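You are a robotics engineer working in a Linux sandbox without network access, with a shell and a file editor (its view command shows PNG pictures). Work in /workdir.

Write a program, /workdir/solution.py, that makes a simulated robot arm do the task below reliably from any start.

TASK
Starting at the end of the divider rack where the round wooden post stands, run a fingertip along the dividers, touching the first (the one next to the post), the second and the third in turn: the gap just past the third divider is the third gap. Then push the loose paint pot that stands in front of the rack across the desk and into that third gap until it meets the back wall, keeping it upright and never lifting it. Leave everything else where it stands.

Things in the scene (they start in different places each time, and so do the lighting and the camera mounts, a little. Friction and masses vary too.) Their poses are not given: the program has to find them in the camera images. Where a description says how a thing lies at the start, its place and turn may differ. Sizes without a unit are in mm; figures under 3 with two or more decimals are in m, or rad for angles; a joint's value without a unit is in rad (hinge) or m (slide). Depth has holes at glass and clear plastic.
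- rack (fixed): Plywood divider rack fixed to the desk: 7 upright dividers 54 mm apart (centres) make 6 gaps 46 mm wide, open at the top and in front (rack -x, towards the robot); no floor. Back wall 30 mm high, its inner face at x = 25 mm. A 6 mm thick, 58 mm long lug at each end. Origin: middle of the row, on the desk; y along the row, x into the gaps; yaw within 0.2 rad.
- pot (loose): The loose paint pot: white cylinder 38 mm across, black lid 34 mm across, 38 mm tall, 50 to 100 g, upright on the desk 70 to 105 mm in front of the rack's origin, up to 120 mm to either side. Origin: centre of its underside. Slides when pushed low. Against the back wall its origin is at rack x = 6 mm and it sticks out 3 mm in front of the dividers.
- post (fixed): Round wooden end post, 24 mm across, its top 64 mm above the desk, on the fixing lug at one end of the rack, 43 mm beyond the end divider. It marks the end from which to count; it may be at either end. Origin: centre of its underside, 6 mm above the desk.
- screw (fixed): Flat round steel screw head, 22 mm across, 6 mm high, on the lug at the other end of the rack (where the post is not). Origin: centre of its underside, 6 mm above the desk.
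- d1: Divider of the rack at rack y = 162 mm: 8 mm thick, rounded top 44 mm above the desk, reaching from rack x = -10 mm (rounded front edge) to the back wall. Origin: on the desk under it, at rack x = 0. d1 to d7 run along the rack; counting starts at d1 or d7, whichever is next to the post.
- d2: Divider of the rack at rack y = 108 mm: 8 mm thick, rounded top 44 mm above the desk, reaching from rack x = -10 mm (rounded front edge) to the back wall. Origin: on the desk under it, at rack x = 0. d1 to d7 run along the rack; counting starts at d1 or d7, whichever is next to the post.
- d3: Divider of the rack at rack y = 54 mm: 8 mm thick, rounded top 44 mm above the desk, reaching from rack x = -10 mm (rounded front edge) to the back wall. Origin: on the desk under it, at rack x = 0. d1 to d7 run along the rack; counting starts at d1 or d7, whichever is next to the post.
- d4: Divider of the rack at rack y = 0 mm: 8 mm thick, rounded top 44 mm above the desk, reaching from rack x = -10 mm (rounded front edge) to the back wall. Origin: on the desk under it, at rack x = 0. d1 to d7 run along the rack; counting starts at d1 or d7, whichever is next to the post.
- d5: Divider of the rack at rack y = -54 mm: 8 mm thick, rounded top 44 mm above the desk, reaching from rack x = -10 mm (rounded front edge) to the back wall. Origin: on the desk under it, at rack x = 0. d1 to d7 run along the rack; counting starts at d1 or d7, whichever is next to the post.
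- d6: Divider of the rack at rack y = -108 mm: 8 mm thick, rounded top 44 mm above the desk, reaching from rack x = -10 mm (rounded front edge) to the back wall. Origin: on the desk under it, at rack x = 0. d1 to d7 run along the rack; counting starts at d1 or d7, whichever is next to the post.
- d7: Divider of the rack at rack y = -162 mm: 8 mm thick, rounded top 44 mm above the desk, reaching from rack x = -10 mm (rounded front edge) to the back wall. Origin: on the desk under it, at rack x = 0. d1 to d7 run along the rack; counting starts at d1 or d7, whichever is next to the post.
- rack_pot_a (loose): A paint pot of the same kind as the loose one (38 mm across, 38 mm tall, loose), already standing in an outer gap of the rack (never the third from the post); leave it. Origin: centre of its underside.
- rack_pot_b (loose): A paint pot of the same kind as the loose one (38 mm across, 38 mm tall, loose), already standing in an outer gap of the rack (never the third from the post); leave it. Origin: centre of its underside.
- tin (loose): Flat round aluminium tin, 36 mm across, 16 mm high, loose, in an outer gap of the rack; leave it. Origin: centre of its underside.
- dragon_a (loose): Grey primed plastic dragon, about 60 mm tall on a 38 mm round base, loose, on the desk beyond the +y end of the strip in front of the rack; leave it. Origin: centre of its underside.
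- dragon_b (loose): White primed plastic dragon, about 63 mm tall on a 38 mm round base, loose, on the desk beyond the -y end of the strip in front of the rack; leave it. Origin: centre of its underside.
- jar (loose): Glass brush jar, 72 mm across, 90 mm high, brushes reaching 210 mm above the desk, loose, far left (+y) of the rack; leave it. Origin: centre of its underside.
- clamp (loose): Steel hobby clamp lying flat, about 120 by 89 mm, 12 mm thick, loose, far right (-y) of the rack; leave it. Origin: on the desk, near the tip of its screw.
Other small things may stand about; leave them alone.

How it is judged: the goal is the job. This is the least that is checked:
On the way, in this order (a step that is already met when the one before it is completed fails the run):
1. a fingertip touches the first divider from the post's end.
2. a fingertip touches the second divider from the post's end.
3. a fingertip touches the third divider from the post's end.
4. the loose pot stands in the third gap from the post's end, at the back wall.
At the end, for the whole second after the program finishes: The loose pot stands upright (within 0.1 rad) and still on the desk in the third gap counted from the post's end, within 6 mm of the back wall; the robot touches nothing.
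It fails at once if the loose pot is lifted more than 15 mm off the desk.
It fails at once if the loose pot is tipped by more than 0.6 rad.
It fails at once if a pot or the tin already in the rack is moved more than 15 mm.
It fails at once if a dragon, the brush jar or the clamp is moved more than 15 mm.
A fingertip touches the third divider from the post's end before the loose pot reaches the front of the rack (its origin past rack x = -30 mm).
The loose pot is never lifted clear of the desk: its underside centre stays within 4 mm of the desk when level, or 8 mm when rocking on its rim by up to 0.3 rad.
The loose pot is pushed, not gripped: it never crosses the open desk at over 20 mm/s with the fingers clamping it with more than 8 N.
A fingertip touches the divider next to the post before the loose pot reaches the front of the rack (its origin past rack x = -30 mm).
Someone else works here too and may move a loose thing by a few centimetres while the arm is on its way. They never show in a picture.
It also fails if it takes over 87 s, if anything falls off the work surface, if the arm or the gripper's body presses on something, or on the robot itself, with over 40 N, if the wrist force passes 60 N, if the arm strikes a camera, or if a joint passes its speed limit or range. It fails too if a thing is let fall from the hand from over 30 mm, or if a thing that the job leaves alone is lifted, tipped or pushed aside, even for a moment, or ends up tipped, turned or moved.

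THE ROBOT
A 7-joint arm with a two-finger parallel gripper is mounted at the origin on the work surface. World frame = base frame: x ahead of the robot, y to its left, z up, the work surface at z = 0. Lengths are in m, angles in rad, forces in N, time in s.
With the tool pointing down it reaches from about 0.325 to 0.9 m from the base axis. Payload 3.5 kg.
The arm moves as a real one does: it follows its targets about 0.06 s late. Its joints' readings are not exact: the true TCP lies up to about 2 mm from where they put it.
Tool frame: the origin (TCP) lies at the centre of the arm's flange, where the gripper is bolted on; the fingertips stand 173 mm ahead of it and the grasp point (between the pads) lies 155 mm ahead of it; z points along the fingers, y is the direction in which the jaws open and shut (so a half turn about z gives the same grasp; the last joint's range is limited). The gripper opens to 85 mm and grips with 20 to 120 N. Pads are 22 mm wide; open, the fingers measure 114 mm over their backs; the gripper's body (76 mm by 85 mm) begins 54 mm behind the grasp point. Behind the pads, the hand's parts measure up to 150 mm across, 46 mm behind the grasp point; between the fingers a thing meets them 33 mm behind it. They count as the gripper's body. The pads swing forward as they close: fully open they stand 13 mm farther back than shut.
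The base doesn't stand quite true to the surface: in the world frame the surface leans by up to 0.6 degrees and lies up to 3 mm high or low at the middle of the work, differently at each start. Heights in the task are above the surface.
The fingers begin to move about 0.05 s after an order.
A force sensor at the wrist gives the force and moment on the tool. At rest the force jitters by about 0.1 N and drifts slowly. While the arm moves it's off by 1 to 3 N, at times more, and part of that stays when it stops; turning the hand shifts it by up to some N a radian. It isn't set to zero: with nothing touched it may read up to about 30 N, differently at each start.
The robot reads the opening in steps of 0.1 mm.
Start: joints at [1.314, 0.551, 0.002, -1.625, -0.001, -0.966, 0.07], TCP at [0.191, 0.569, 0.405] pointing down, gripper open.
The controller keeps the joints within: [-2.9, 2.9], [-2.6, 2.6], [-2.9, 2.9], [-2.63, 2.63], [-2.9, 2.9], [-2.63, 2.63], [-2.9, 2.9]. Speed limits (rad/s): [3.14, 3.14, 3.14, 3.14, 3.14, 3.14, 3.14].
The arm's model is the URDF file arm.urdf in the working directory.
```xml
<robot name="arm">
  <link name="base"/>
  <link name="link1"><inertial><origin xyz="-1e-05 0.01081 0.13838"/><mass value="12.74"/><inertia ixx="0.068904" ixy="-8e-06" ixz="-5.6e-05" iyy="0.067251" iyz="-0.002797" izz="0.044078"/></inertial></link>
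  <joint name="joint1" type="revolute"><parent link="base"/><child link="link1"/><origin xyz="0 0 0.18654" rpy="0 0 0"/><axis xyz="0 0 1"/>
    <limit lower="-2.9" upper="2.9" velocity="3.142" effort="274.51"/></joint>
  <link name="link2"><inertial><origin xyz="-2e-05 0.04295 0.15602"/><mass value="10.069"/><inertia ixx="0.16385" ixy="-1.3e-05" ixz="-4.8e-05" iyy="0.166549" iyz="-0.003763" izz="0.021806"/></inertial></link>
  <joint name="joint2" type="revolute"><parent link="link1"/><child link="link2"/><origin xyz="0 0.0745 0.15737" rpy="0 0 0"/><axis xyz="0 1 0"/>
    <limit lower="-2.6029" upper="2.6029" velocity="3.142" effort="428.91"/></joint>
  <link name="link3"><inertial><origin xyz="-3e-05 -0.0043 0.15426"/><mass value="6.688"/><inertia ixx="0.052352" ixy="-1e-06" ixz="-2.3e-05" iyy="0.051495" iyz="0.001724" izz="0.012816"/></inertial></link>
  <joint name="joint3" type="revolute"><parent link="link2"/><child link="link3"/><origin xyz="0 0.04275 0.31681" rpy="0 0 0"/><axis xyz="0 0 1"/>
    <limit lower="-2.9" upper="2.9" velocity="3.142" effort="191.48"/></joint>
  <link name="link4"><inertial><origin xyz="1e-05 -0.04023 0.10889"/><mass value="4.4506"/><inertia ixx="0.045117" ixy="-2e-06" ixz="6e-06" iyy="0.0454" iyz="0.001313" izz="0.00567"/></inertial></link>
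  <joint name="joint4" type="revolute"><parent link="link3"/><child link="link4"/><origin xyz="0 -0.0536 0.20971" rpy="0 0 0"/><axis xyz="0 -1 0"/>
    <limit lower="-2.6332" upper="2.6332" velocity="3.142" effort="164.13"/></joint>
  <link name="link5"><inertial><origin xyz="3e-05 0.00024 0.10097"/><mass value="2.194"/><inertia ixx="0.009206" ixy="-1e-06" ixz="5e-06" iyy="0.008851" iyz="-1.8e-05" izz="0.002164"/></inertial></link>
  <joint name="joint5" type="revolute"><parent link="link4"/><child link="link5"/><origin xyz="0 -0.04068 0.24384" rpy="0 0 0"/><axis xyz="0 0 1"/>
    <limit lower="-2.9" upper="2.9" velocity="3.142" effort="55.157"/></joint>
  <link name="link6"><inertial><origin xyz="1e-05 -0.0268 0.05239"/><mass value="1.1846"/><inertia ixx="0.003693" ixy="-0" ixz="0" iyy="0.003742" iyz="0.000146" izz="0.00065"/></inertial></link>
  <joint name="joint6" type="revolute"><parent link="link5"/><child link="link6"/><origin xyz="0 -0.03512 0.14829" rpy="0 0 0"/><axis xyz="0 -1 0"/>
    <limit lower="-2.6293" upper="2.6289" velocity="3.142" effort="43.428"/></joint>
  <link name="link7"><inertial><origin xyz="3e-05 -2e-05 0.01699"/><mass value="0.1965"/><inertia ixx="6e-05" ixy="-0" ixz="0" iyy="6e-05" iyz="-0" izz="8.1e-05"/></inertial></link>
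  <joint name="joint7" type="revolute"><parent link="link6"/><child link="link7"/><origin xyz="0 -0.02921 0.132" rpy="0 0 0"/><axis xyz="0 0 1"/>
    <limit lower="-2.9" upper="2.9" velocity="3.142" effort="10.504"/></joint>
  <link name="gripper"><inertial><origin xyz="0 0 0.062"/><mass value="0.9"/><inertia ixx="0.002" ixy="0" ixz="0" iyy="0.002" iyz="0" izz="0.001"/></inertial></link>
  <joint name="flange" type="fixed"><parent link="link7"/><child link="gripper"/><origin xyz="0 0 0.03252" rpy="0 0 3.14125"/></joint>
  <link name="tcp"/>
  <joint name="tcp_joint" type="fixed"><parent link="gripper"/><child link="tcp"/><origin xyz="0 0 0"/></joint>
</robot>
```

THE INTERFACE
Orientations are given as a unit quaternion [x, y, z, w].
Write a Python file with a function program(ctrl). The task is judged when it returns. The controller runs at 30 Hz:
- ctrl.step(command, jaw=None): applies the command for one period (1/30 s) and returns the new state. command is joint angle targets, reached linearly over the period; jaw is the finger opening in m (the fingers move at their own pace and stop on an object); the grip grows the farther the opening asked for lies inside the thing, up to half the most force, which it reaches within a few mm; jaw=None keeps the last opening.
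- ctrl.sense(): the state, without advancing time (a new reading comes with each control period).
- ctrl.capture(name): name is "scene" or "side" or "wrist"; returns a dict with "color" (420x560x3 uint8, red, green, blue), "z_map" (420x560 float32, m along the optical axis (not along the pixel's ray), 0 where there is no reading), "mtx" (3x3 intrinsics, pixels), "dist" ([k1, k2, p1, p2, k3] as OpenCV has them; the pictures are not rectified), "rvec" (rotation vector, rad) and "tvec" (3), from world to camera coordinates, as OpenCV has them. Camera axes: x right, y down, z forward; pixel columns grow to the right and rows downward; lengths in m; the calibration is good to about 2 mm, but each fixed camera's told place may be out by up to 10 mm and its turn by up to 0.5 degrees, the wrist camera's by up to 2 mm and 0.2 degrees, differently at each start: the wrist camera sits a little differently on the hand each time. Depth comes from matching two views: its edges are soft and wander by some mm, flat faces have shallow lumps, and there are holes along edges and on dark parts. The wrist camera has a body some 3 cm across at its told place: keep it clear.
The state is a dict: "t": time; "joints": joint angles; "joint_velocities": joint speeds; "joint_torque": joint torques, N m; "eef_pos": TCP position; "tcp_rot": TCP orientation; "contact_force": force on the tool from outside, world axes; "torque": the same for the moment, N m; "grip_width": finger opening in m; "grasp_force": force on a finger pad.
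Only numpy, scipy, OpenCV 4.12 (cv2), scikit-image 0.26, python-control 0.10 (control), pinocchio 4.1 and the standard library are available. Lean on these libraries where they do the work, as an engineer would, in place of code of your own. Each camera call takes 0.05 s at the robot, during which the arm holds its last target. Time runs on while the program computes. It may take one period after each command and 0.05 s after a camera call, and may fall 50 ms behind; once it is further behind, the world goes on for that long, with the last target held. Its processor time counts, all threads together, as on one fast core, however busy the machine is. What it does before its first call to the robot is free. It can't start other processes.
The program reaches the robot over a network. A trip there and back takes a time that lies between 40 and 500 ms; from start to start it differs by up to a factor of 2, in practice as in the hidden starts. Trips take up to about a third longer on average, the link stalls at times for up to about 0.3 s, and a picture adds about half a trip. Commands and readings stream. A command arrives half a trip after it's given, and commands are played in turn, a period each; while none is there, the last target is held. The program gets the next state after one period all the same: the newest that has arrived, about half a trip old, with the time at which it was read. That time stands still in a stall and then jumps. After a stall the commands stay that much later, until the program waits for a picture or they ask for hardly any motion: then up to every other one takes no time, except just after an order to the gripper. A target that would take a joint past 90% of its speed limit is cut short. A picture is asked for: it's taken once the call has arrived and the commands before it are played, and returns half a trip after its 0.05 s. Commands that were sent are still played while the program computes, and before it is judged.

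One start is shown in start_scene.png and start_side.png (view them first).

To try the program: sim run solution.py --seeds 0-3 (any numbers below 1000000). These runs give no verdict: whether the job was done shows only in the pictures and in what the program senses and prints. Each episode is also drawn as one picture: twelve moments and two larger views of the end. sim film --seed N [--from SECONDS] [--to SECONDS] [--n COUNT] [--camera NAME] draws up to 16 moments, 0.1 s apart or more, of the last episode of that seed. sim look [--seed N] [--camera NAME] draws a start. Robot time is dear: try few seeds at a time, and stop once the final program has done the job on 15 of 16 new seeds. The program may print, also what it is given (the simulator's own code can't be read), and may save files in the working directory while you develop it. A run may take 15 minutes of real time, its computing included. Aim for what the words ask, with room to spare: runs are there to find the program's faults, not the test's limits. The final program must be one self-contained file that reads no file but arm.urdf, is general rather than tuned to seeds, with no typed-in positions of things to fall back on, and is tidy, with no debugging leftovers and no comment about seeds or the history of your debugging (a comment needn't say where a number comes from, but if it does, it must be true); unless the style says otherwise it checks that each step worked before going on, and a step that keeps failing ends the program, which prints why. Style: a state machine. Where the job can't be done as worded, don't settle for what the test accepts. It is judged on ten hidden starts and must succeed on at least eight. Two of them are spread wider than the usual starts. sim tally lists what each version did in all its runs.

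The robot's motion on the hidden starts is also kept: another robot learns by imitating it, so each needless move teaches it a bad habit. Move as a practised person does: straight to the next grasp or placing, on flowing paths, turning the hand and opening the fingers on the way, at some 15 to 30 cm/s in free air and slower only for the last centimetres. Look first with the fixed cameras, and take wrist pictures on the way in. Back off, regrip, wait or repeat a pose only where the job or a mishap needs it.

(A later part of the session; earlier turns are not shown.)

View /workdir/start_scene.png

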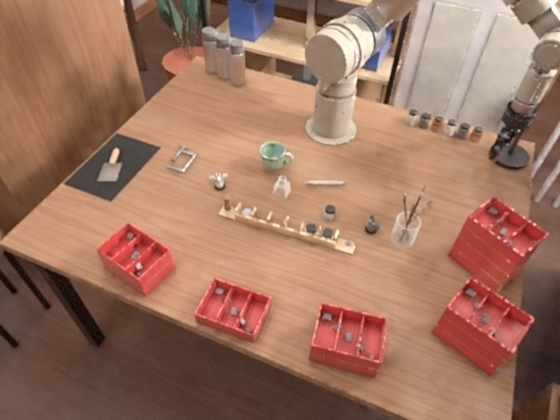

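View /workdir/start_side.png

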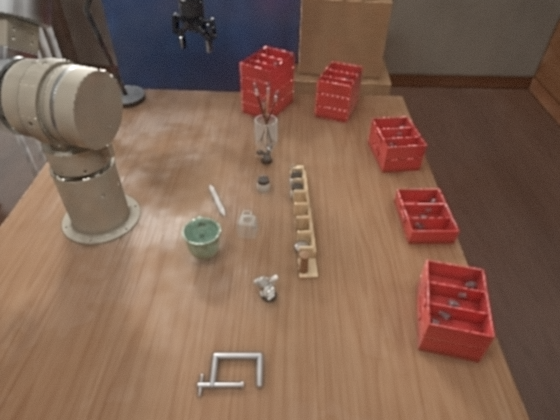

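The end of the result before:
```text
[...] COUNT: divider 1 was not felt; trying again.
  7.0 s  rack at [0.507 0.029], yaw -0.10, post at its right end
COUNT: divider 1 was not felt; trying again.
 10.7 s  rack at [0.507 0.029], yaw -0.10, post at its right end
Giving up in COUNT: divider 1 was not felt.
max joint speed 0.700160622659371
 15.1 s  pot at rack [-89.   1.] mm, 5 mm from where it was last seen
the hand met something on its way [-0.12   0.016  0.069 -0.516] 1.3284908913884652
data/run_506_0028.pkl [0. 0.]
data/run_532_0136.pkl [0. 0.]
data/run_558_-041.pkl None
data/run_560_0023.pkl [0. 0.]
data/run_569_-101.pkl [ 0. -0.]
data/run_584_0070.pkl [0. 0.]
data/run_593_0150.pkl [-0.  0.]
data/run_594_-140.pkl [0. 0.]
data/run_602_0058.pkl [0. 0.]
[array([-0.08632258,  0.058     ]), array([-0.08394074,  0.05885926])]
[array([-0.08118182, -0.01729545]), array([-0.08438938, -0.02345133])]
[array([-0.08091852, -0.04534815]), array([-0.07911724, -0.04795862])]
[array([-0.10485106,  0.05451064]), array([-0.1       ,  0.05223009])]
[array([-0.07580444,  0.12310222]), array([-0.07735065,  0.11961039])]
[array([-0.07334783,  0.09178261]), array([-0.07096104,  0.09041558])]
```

```bash
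cd /workdir; sim run solution.py --seeds 100-107
```

```text
seed 100: ran (15.7 s, 0.36 s of it while the program computed)
  peaks (forces smoothed over 0.04 s; joint_speed as a share of its limit): {'wrist_N': 11.51, 'joint_speed': 0.25}
  printed:
      3.9 s  rack at [0.639 0.029], yaw -0.18, post at its left end
      5.8 s  touched divider 1, 43.6 mm above the desk
      6.8 s  touched divider 2, 43.5 mm above the desk
      7.8 s  touched divider 3, 43.3 mm above the desk
      9.2 s  pot at rack [-85.  23.] mm, 3 mm from where it was last seen
     11.5 s  pot at the gap's mouth, -0.7 mm off its middle
     13.2 s  felt the back wall
     14.3 s  pot 0.3 mm from the back wall, 0.3 mm off the gap's middle
    Done: the pot stands at the back of the third gap.
seed 101: ran (17.19 s, 0.31 s of it while the program computed)
  peaks (forces smoothed over 0.04 s; joint_speed as a share of its limit): {'wrist_N': 10.19, 'joint_speed': 0.55}
  printed:
      4.4 s  rack at [0.646 0.005], yaw 0.04, post at its right end
      6.0 s  touched divider 1, 44.3 mm above the desk
      6.8 s  touched divider 2, 44.3 mm above the desk
      7.7 s  touched divider 3, 44.4 mm above the desk
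      9.6 s  pot at rack [-104.   96.] mm, 3 mm from where it was last seen
     13.3 s  pot at the gap's mouth, -1.5 mm off its middle
     14.8 s  felt the back wall
     15.8 s  pot -0.2 mm from the back wall, 0.8 mm off the gap's middle
    Done: the pot stands at the back of the third gap.
seed 102: ran (17.66 s, 0.32 s of it while the program computed)
  peaks (forces smoothed over 0.04 s; joint_speed as a share of its limit): {'wrist_N': 13.57, 'joint_speed': 0.53}
  printed:
      4.1 s  rack at [0.621 0.051], yaw -0.07, post at its right end
      5.6 s  touched divider 1, 45.6 mm above the desk
      6.6 s  touched divider 2, 45.6 mm above the desk
      7.5 s  touched divider 3, 45.8 mm above the desk
      9.3 s  pot at rack [-87. 101.] mm, 4 mm from where it was last seen
     13.5 s  pot at the gap's mouth, -0.2 mm off its middle
     15.1 s  felt the back wall
     16.3 s  pot -0.8 mm from the back wall, -0.4 mm off the gap's middle
    Done: the pot stands at the back of the third gap.
seed 103: ran (16.17 s, 0.32 s of it while the program computed)
  peaks (forces smoothed over 0.04 s; joint_speed as a share of its limit): {'wrist_N': 13.01, 'joint_speed': 0.5}
  printed:
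      3.8 s  rack at [ 0.512 -0.154], yaw 0.14, post at its left end
      5.4 s  touched divider 1, 44.1 mm above the desk
      6.4 s  touched divider 2, 44.0 mm above the desk
      7.2 s  touched divider 3, 43.8 mm above the desk
      9.0 s  pot at rack [-70. -44.] mm, 8 mm from where it was last seen
     12.1 s  pot at the gap's mouth, -1.0 mm off its middle
     13.8 s  felt the back wall
     14.8 s  pot -0.2 mm from the back wall, -0.1 mm off the gap's middle
    Done: the pot stands at the back of the third gap.
seed 104: ran (15.71 s, 0.31 s of it while the program computed)
  peaks (forces smoothed over 0.04 s; joint_speed as a share of its limit): {'wrist_N': 9.74, 'joint_speed': 0.5}
  printed:
      3.3 s  rack at [0.534 0.026], yaw -0.15, post at its left end
      4.9 s  touched divider 1, 44.2 mm above the desk
      5.8 s  touched divider 2, 44.0 mm above the desk
      6.7 s  touched divider 3, 43.8 mm above the desk
      8.4 s  pot at rack [-76. -68.] mm, 3 mm from where it was last seen
     11.8 s  pot at the gap's mouth, 1.1 mm off its middle
     13.3 s  felt the back wall
     14.4 s  pot 0.4 mm from the back wall, -1.1 mm off the gap's middle
    Done: the pot stands at the back of the third gap.
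seed 105: ran (15.89 s, 0.29 s of it while the program computed)
  peaks (forces smoothed over 0.04 s; joint_speed as a share of its limit): {'wrist_N': 11.34, 'joint_speed': 0.24}
  printed:
      4.1 s  rack at [0.629 0.077], yaw 0.01, post at its right end
      6.0 s  touched divider 1, 43.1 mm above the desk
      6.9 s  touched divider 2, 43.1 mm above the desk
      7.8 s  touched divider 3, 43.1 mm above the desk
      9.1 s  pot at rack [-95. -40.] mm, 4 mm from where it was last seen
     11.8 s  pot at the gap's mouth, -1.9 mm off its middle
     13.4 s  felt the back wall
     14.5 s  pot -1.0 mm from the back wall, -0.3 mm off the gap's middle
    Done: the pot stands at the back of the third gap.
seed 106: ran (15.85 s, 0.3 s of it while the program computed)
  peaks (forces smoothed over 0.04 s; joint_speed as a share of its limit): {'wrist_N': 11.34, 'joint_speed': 0.53}
  printed:
      3.8 s  rack at [ 0.602 -0.071], yaw -0.02, post at its left end
      5.5 s  touched divider 1, 42.7 mm above the desk
      6.4 s  touched divider 2, 42.7 mm above the desk
      7.2 s  touched divider 3, 42.7 mm above the desk
      8.8 s  pot at rack [-99. -48.] mm, 2 mm from where it was last seen
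     11.9 s  pot at the gap's mouth, 0.1 mm off its middle
     13.5 s  felt the back wall
     14.5 s  pot 0.3 mm from the back wall, -1.1 mm off the gap's middle
    Done: the pot stands at the back of the third gap.
seed 107: ran (17.16 s, 0.29 s of it while the program computed)
  peaks (forces smoothed over 0.04 s; joint_speed as a share of its limit): {'wrist_N': 12.26, 'joint_speed': 0.52}
  printed:
      4.6 s  rack at [ 0.61 -0.03], yaw 0.10, post at its right end
      6.2 s  touched divider 1, 45.5 mm above the desk
      7.2 s  touched divider 2, 45.3 mm above the desk
      8.1 s  touched divider 3, 45.2 mm above the desk
      9.8 s  pot at rack [-103.   51.] mm, 4 mm from where it was last seen
     13.1 s  pot at the gap's mouth, -1.7 mm off its middle
     14.6 s  felt the back wall
     15.8 s  pot -0.0 mm from the back wall, 1.0 mm off the gap's middle
    Done: the pot stands at the back of the third gap.
seed 100 drawn, picture: /workdir/pics/film_26_100.png
seed 101 drawn, picture: /workdir/pics/film_26_101.png
seed 102 drawn, picture: /workdir/pics/film_26_102.png
seed 103 drawn, picture: /workdir/pics/film_26_103.png
seed 104 drawn, picture: /workdir/pics/film_26_104.png
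seed 105 drawn, picture: /workdir/pics/film_26_105.png
seed 106 drawn, picture: /workdir/pics/film_26_106.png
seed 107 drawn, picture: /workdir/pics/film_26_107.png
8 run
```

```bash
cd /workdir; cat > dev/sheet.py <<'E'
import sys,glob,cv2,numpy as np
rows=[]
for s in sys.argv[1:]:
    im=cv2.imread(glob.glob('pics/film_*_%s.png'%s)[0]);a=im[:225,:300];b=im[450:675,900:1200]
    c=lambda x:cv2.resize(x[55:175,70:260],(380,240),interpolation=cv2.INTER_CUBIC)
    d=np.clip(cv2.absdiff(c(a),c(b)).astype(int)*3,0,255).astype(np.uint8)
    r=np.hstack([c(a),d,cv2.resize(im[675:,:600],(320,240)),cv2.resize(im[745:1085,750:1100],(247,240))]);cv2.putText(r,s,(5,20),0,.7,(0,255,255),2);rows.append(r)
cv2.imwrite('pics/sheet.png',np.vstack(rows))
E
python dev/sheet.py 100 101 102 103 104 105 106 107
```

View /workdir/pics/sheet.png

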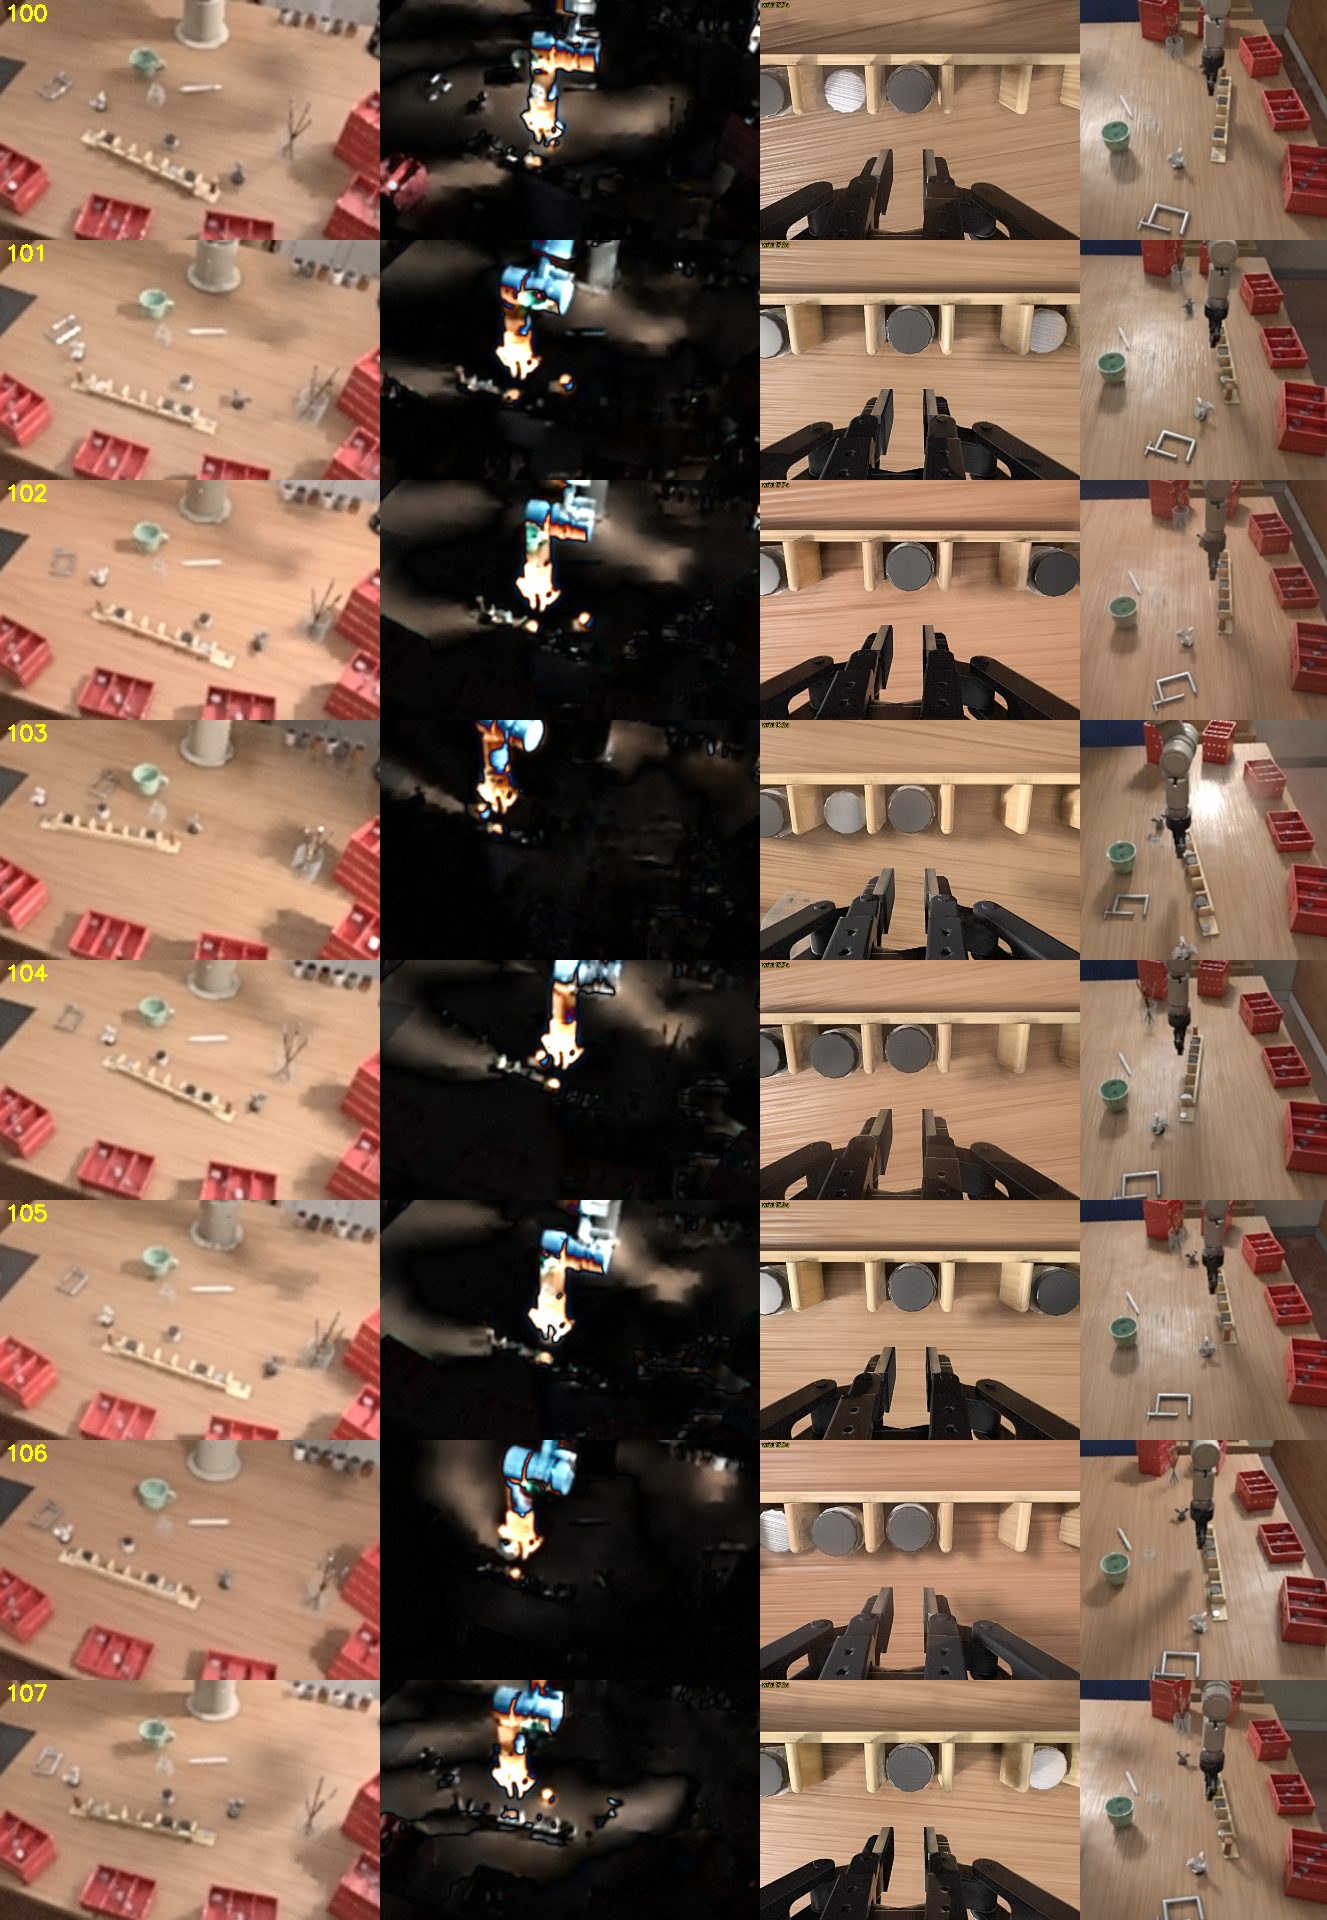

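```bash
cd /workdir; sim film --seed 103 --from 8 --to 16 --n 12 --camera side; sim run solution.py --seeds 108-115; python dev/sheet.py 108 109 110 111 112 113 114 115
```

View /workdir/pics/sheet.png

View /workdir/pics/part_3_103.png

```text
picture: /workdir/pics/part_3_103.png
seed 108: ran (17.83 s, 0.31 s of it while the program computed)
  peaks (forces smoothed over 0.04 s; joint_speed as a share of its limit): {'wrist_N': 16.09, 'joint_speed': 0.58}
  printed:
      3.9 s  rack at [0.534 0.12 ], yaw -0.06, post at its right end
      5.6 s  touched divider 1, 45.2 mm above the desk
      6.5 s  touched divider 2, 45.1 mm above the desk
      7.4 s  touched divider 3, 45.1 mm above the desk
      9.3 s  pot at rack [-100.  120.] mm, 7 mm from where it was last seen
     13.6 s  pot at the gap's mouth, -1.2 mm off its middle
     15.2 s  felt the back wall
     16.4 s  pot -0.3 mm from the back wall, 0.4 mm off the gap's middle
    Done: the pot stands at the back of the third gap.
seed 109: ran (15.52 s, 0.39 s of it while the program computed)
  peaks (forces smoothed over 0.04 s; joint_speed as a share of its limit): {'wrist_N': 10.89, 'joint_speed': 0.29}
  printed:
      3.5 s  rack at [ 0.524 -0.008], yaw -0.07, post at its left end
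      5.3 s  touched divider 1, 43.8 mm above the desk
      6.2 s  touched divider 2, 43.6 mm above the desk
      7.1 s  touched divider 3, 43.4 mm above the desk
      8.6 s  pot at rack [-98.  62.] mm, 4 mm from where it was last seen
     11.6 s  pot at the gap's mouth, -2.4 mm off its middle
     13.0 s  felt the back wall
     14.2 s  pot 0.1 mm from the back wall, -0.1 mm off the gap's middle
    Done: the pot stands at the back of the third gap.
seed 110: ran (14.42 s, 0.31 s of it while the program computed)
  peaks (forces smoothed over 0.04 s; joint_speed as a share of its limit): {'wrist_N': 11.95, 'joint_speed': 0.38}
  printed:
      3.1 s  rack at [0.545 0.11 ], yaw 0.00, post at its left end
      4.9 s  touched divider 1, 43.0 mm above the desk
      5.8 s  touched divider 2, 43.1 mm above the desk
      6.6 s  touched divider 3, 42.9 mm above the desk
      8.0 s  pot at rack [-83.  -2.] mm, 3 mm from where it was last seen
     10.5 s  pot at the gap's mouth, 0.8 mm off its middle
     11.9 s  felt the back wall
     13.1 s  pot 0.2 mm from the back wall, -1.4 mm off the gap's middle
    Done: the pot stands at the back of the third gap.
seed 111: ran (14.87 s, 0.28 s of it while the program computed)
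  peaks (forces smoothed over 0.04 s; joint_speed as a share of its limit): {'wrist_N': 7.74, 'joint_speed': 0.5}
  printed:
      3.3 s  rack at [0.651 0.034], yaw 0.07, post at its left end
      5.1 s  touched divider 1, 43.5 mm above the desk
      6.0 s  touched divider 2, 43.5 mm above the desk
      6.8 s  touched divider 3, 43.4 mm above the desk
      8.3 s  pot at rack [-91. -24.] mm, 4 mm from where it was last seen
     11.1 s  pot at the gap's mouth, -0.1 mm off its middle
     12.5 s  felt the back wall
     13.5 s  pot 0.6 mm from the back wall, -0.8 mm off the gap's middle
    Done: the pot stands at the back of the third gap.
seed 112: ran (15.66 s, 0.32 s of it while the program computed)
  peaks (forces smoothed over 0.04 s; joint_speed as a share of its limit): {'wrist_N': 9.21, 'joint_speed': 0.5}
  printed:
      3.3 s  rack at [0.556 0.065], yaw -0.19, post at its left end
      4.9 s  touched divider 1, 44.3 mm above the desk
      5.8 s  touched divider 2, 44.2 mm above the desk
      6.7 s  touched divider 3, 44.2 mm above the desk
      8.4 s  pot at rack [-80. 116.] mm, 2 mm from where it was last seen
     11.8 s  pot at the gap's mouth, -2.1 mm off its middle
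     13.2 s  felt the back wall
     14.3 s  pot 0.6 mm from the back wall, 0.4 mm off the gap's middle
    Done: the pot stands at the back of the third gap.
seed 113: ran (16.08 s, 0.28 s of it while the program computed)
  peaks (forces smoothed over 0.04 s; joint_speed as a share of its limit): {'wrist_N': 11.85, 'joint_speed': 0.32}
  printed:
      4.7 s  rack at [ 0.58  -0.161], yaw 0.05, post at its right end
      6.5 s  touched divider 1, 43.4 mm above the desk
      7.4 s  touched divider 2, 43.5 mm above the desk
      8.3 s  touched divider 3, 43.6 mm above the desk
      9.6 s  pot at rack [-99. -51.] mm, 3 mm from where it was last seen
     12.1 s  pot at the gap's mouth, 0.3 mm off its middle
     13.7 s  felt the back wall
     14.7 s  pot -0.3 mm from the back wall, -0.8 mm off the gap's middle
    Done: the pot stands at the back of the third gap.
seed 114: ran (15.56 s, 0.28 s of it while the program computed)
  peaks (forces smoothed over 0.04 s; joint_speed as a share of its limit): {'wrist_N': 13.53, 'joint_speed': 0.55}
  printed:
      3.6 s  rack at [ 0.582 -0.097], yaw 0.08, post at its left end
      5.1 s  touched divider 1, 45.1 mm above the desk
      6.0 s  touched divider 2, 45.0 mm above the desk
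      6.9 s  touched divider 3, 44.9 mm above the desk
      8.4 s  pot at rack [-99. -43.] mm, 5 mm from where it was last seen
     11.6 s  pot at the gap's mouth, 0.7 mm off its middle
     13.1 s  felt the back wall
     14.2 s  pot 0.2 mm from the back wall, -0.8 mm off the gap's middle
    Done: the pot stands at the back of the third gap.
seed 115: ran (15.34 s, 0.31 s of it while the program computed)
  peaks (forces smoothed over 0.04 s; joint_speed as a share of its limit): {'wrist_N': 11.4, 'joint_speed': 0.25}
  printed:
      4.3 s  rack at [ 0.523 -0.001], yaw 0.13, post at its right end
      5.7 s  touched divider 1, 45.8 mm above the desk
      6.6 s  touched divider 2, 45.7 mm above the desk
      7.5 s  touched divider 3, 45.5 mm above the desk
      8.9 s  pot at rack [-101.  -16.] mm, 2 mm from where it was last seen
     11.3 s  pot at the gap's mouth, -0.6 mm off its middle
     12.9 s  felt the back wall
     14.0 s  pot 0.6 mm from the back wall, 0.1 mm off the gap's middle
    Done: the pot stands at the back of the third gap.
seed 108 drawn, picture: /workdir/pics/film_34_108.png
seed 109 drawn, picture: /workdir/pics/film_34_109.png
seed 110 drawn, picture: /workdir/pics/film_34_110.png
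seed 111 drawn, picture: /workdir/pics/film_34_111.png
seed 112 drawn, picture: /workdir/pics/film_34_112.png
seed 113 drawn, picture: /workdir/pics/film_34_113.png
seed 114 drawn, picture: /workdir/pics/film_34_114.png
seed 115 drawn, picture: /workdir/pics/film_34_115.png
8 run
```

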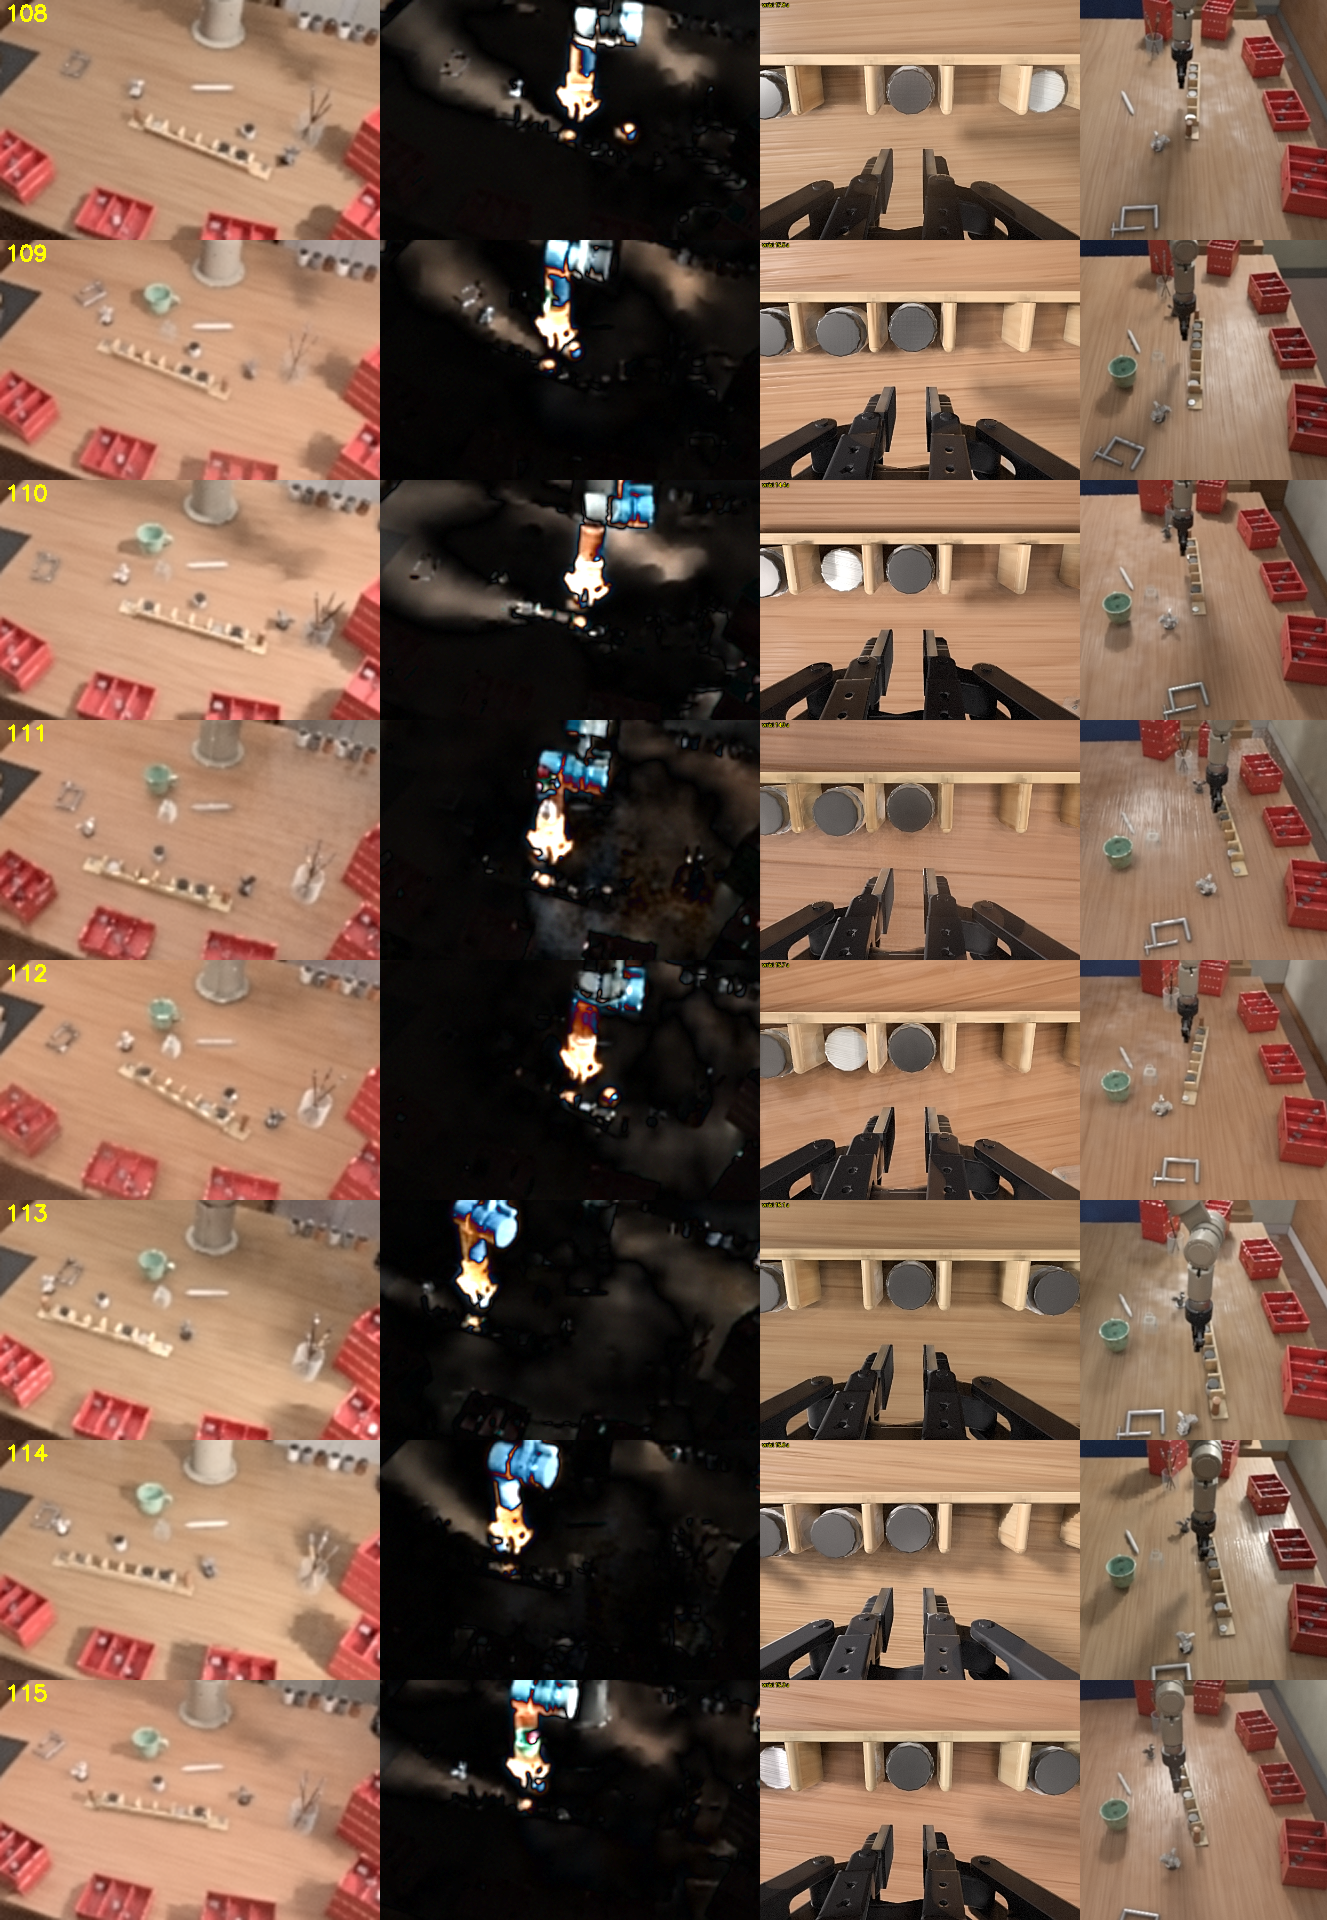

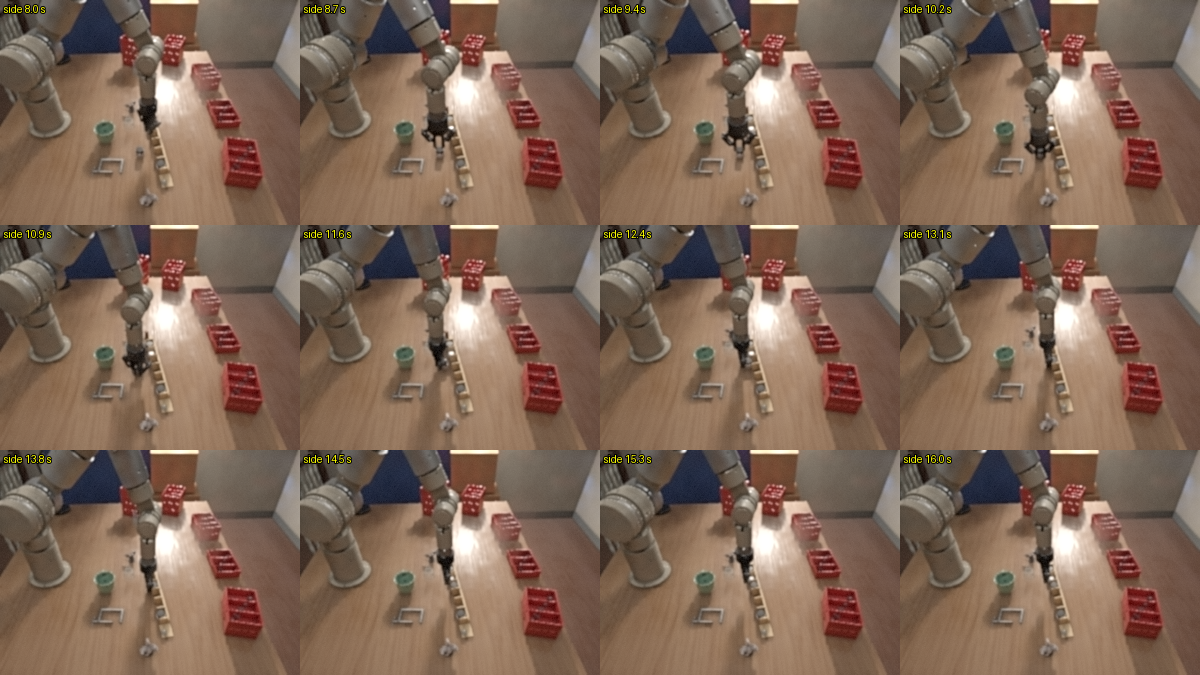

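```bash
cd /workdir; python - <<'E'
import cv2,glob,numpy as np
rows=[]
for s,(x,y) in {108:(138,99),109:(123,92),115:(110,100)}.items():
    im=cv2.imread(glob.glob('pics/film_*_%d.png'%s)[0]);a=im[:225,:300];b=im[450:675,900:1200]
    t=[cv2.resize(i[y-16:y+16,x-16:x+16],(320,320),interpolation=cv2.INTER_CUBIC) for i in(a,b)]
    for i in t:cv2.line(i,(160,0),(160,319),(0,255,0));cv2.line(i,(0,160),(319,160),(0,255,0))
    rows.append(np.vstack(t))
cv2.imwrite('pics/v.png',np.hstack(rows))
E
sim tally solution.py; grep -n -i -E "seed|debug|pickle|open\(" solution.py; rm -rf __pycache__ dev/__pycache__
```

View /workdir/pics/v.png

```text
version 1, dev/grab.py: 6 runs, on seeds 0-5; peak wrist force 0 N, highest fall 0 mm, largest shift of a thing to be left alone 0 mm
version 2, dev/exp1.py: 1 runs, on seeds 1; peak wrist force 15 N, highest fall 0 mm, largest shift of a thing to be left alone 0 mm
version 3, dev/logged.py: 5 runs, on seeds 1-5; peak wrist force 30 N, highest fall 0 mm, largest shift of a thing to be left alone 0 mm
version 4, dev/logged.py: 4 runs, on seeds 6-9; peak wrist force 17 N, highest fall 0 mm, largest shift of a thing to be left alone 0 mm
version 5, dev/fault1.py: 1 runs, on seeds 4; peak wrist force 13 N, highest fall 0 mm, largest shift of a thing to be left alone 0 mm
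version 6, dev/fault2.py: 1 runs, on seeds 3; peak wrist force 12 N, highest fall 0 mm, largest shift of a thing to be left alone 0 mm
version 7, solution.py as it stands: 16 runs, on seeds 100-115; peak wrist force 16 N, highest fall 0 mm, largest shift of a thing to be left alone 0 mm
```

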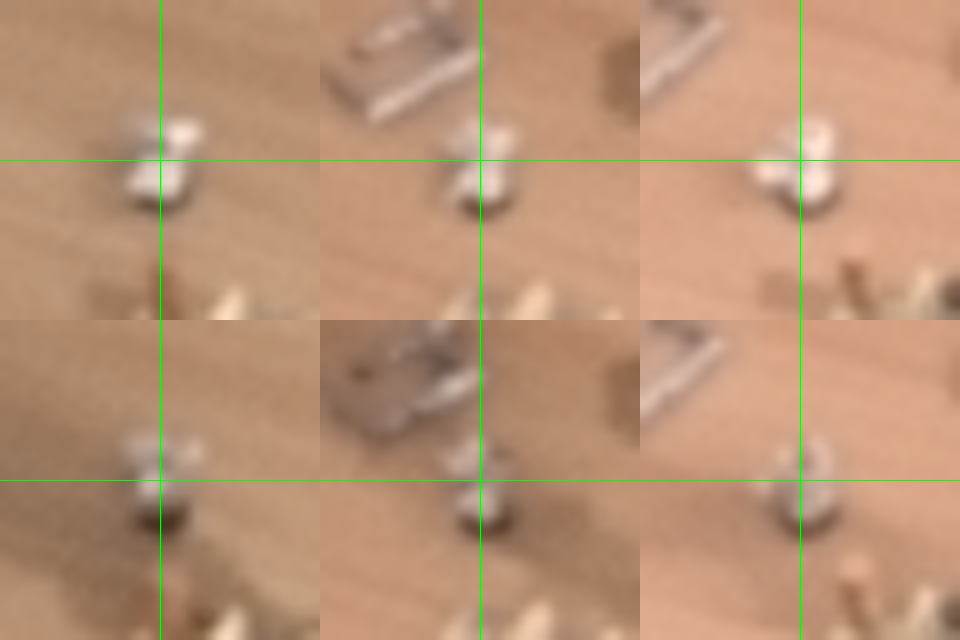

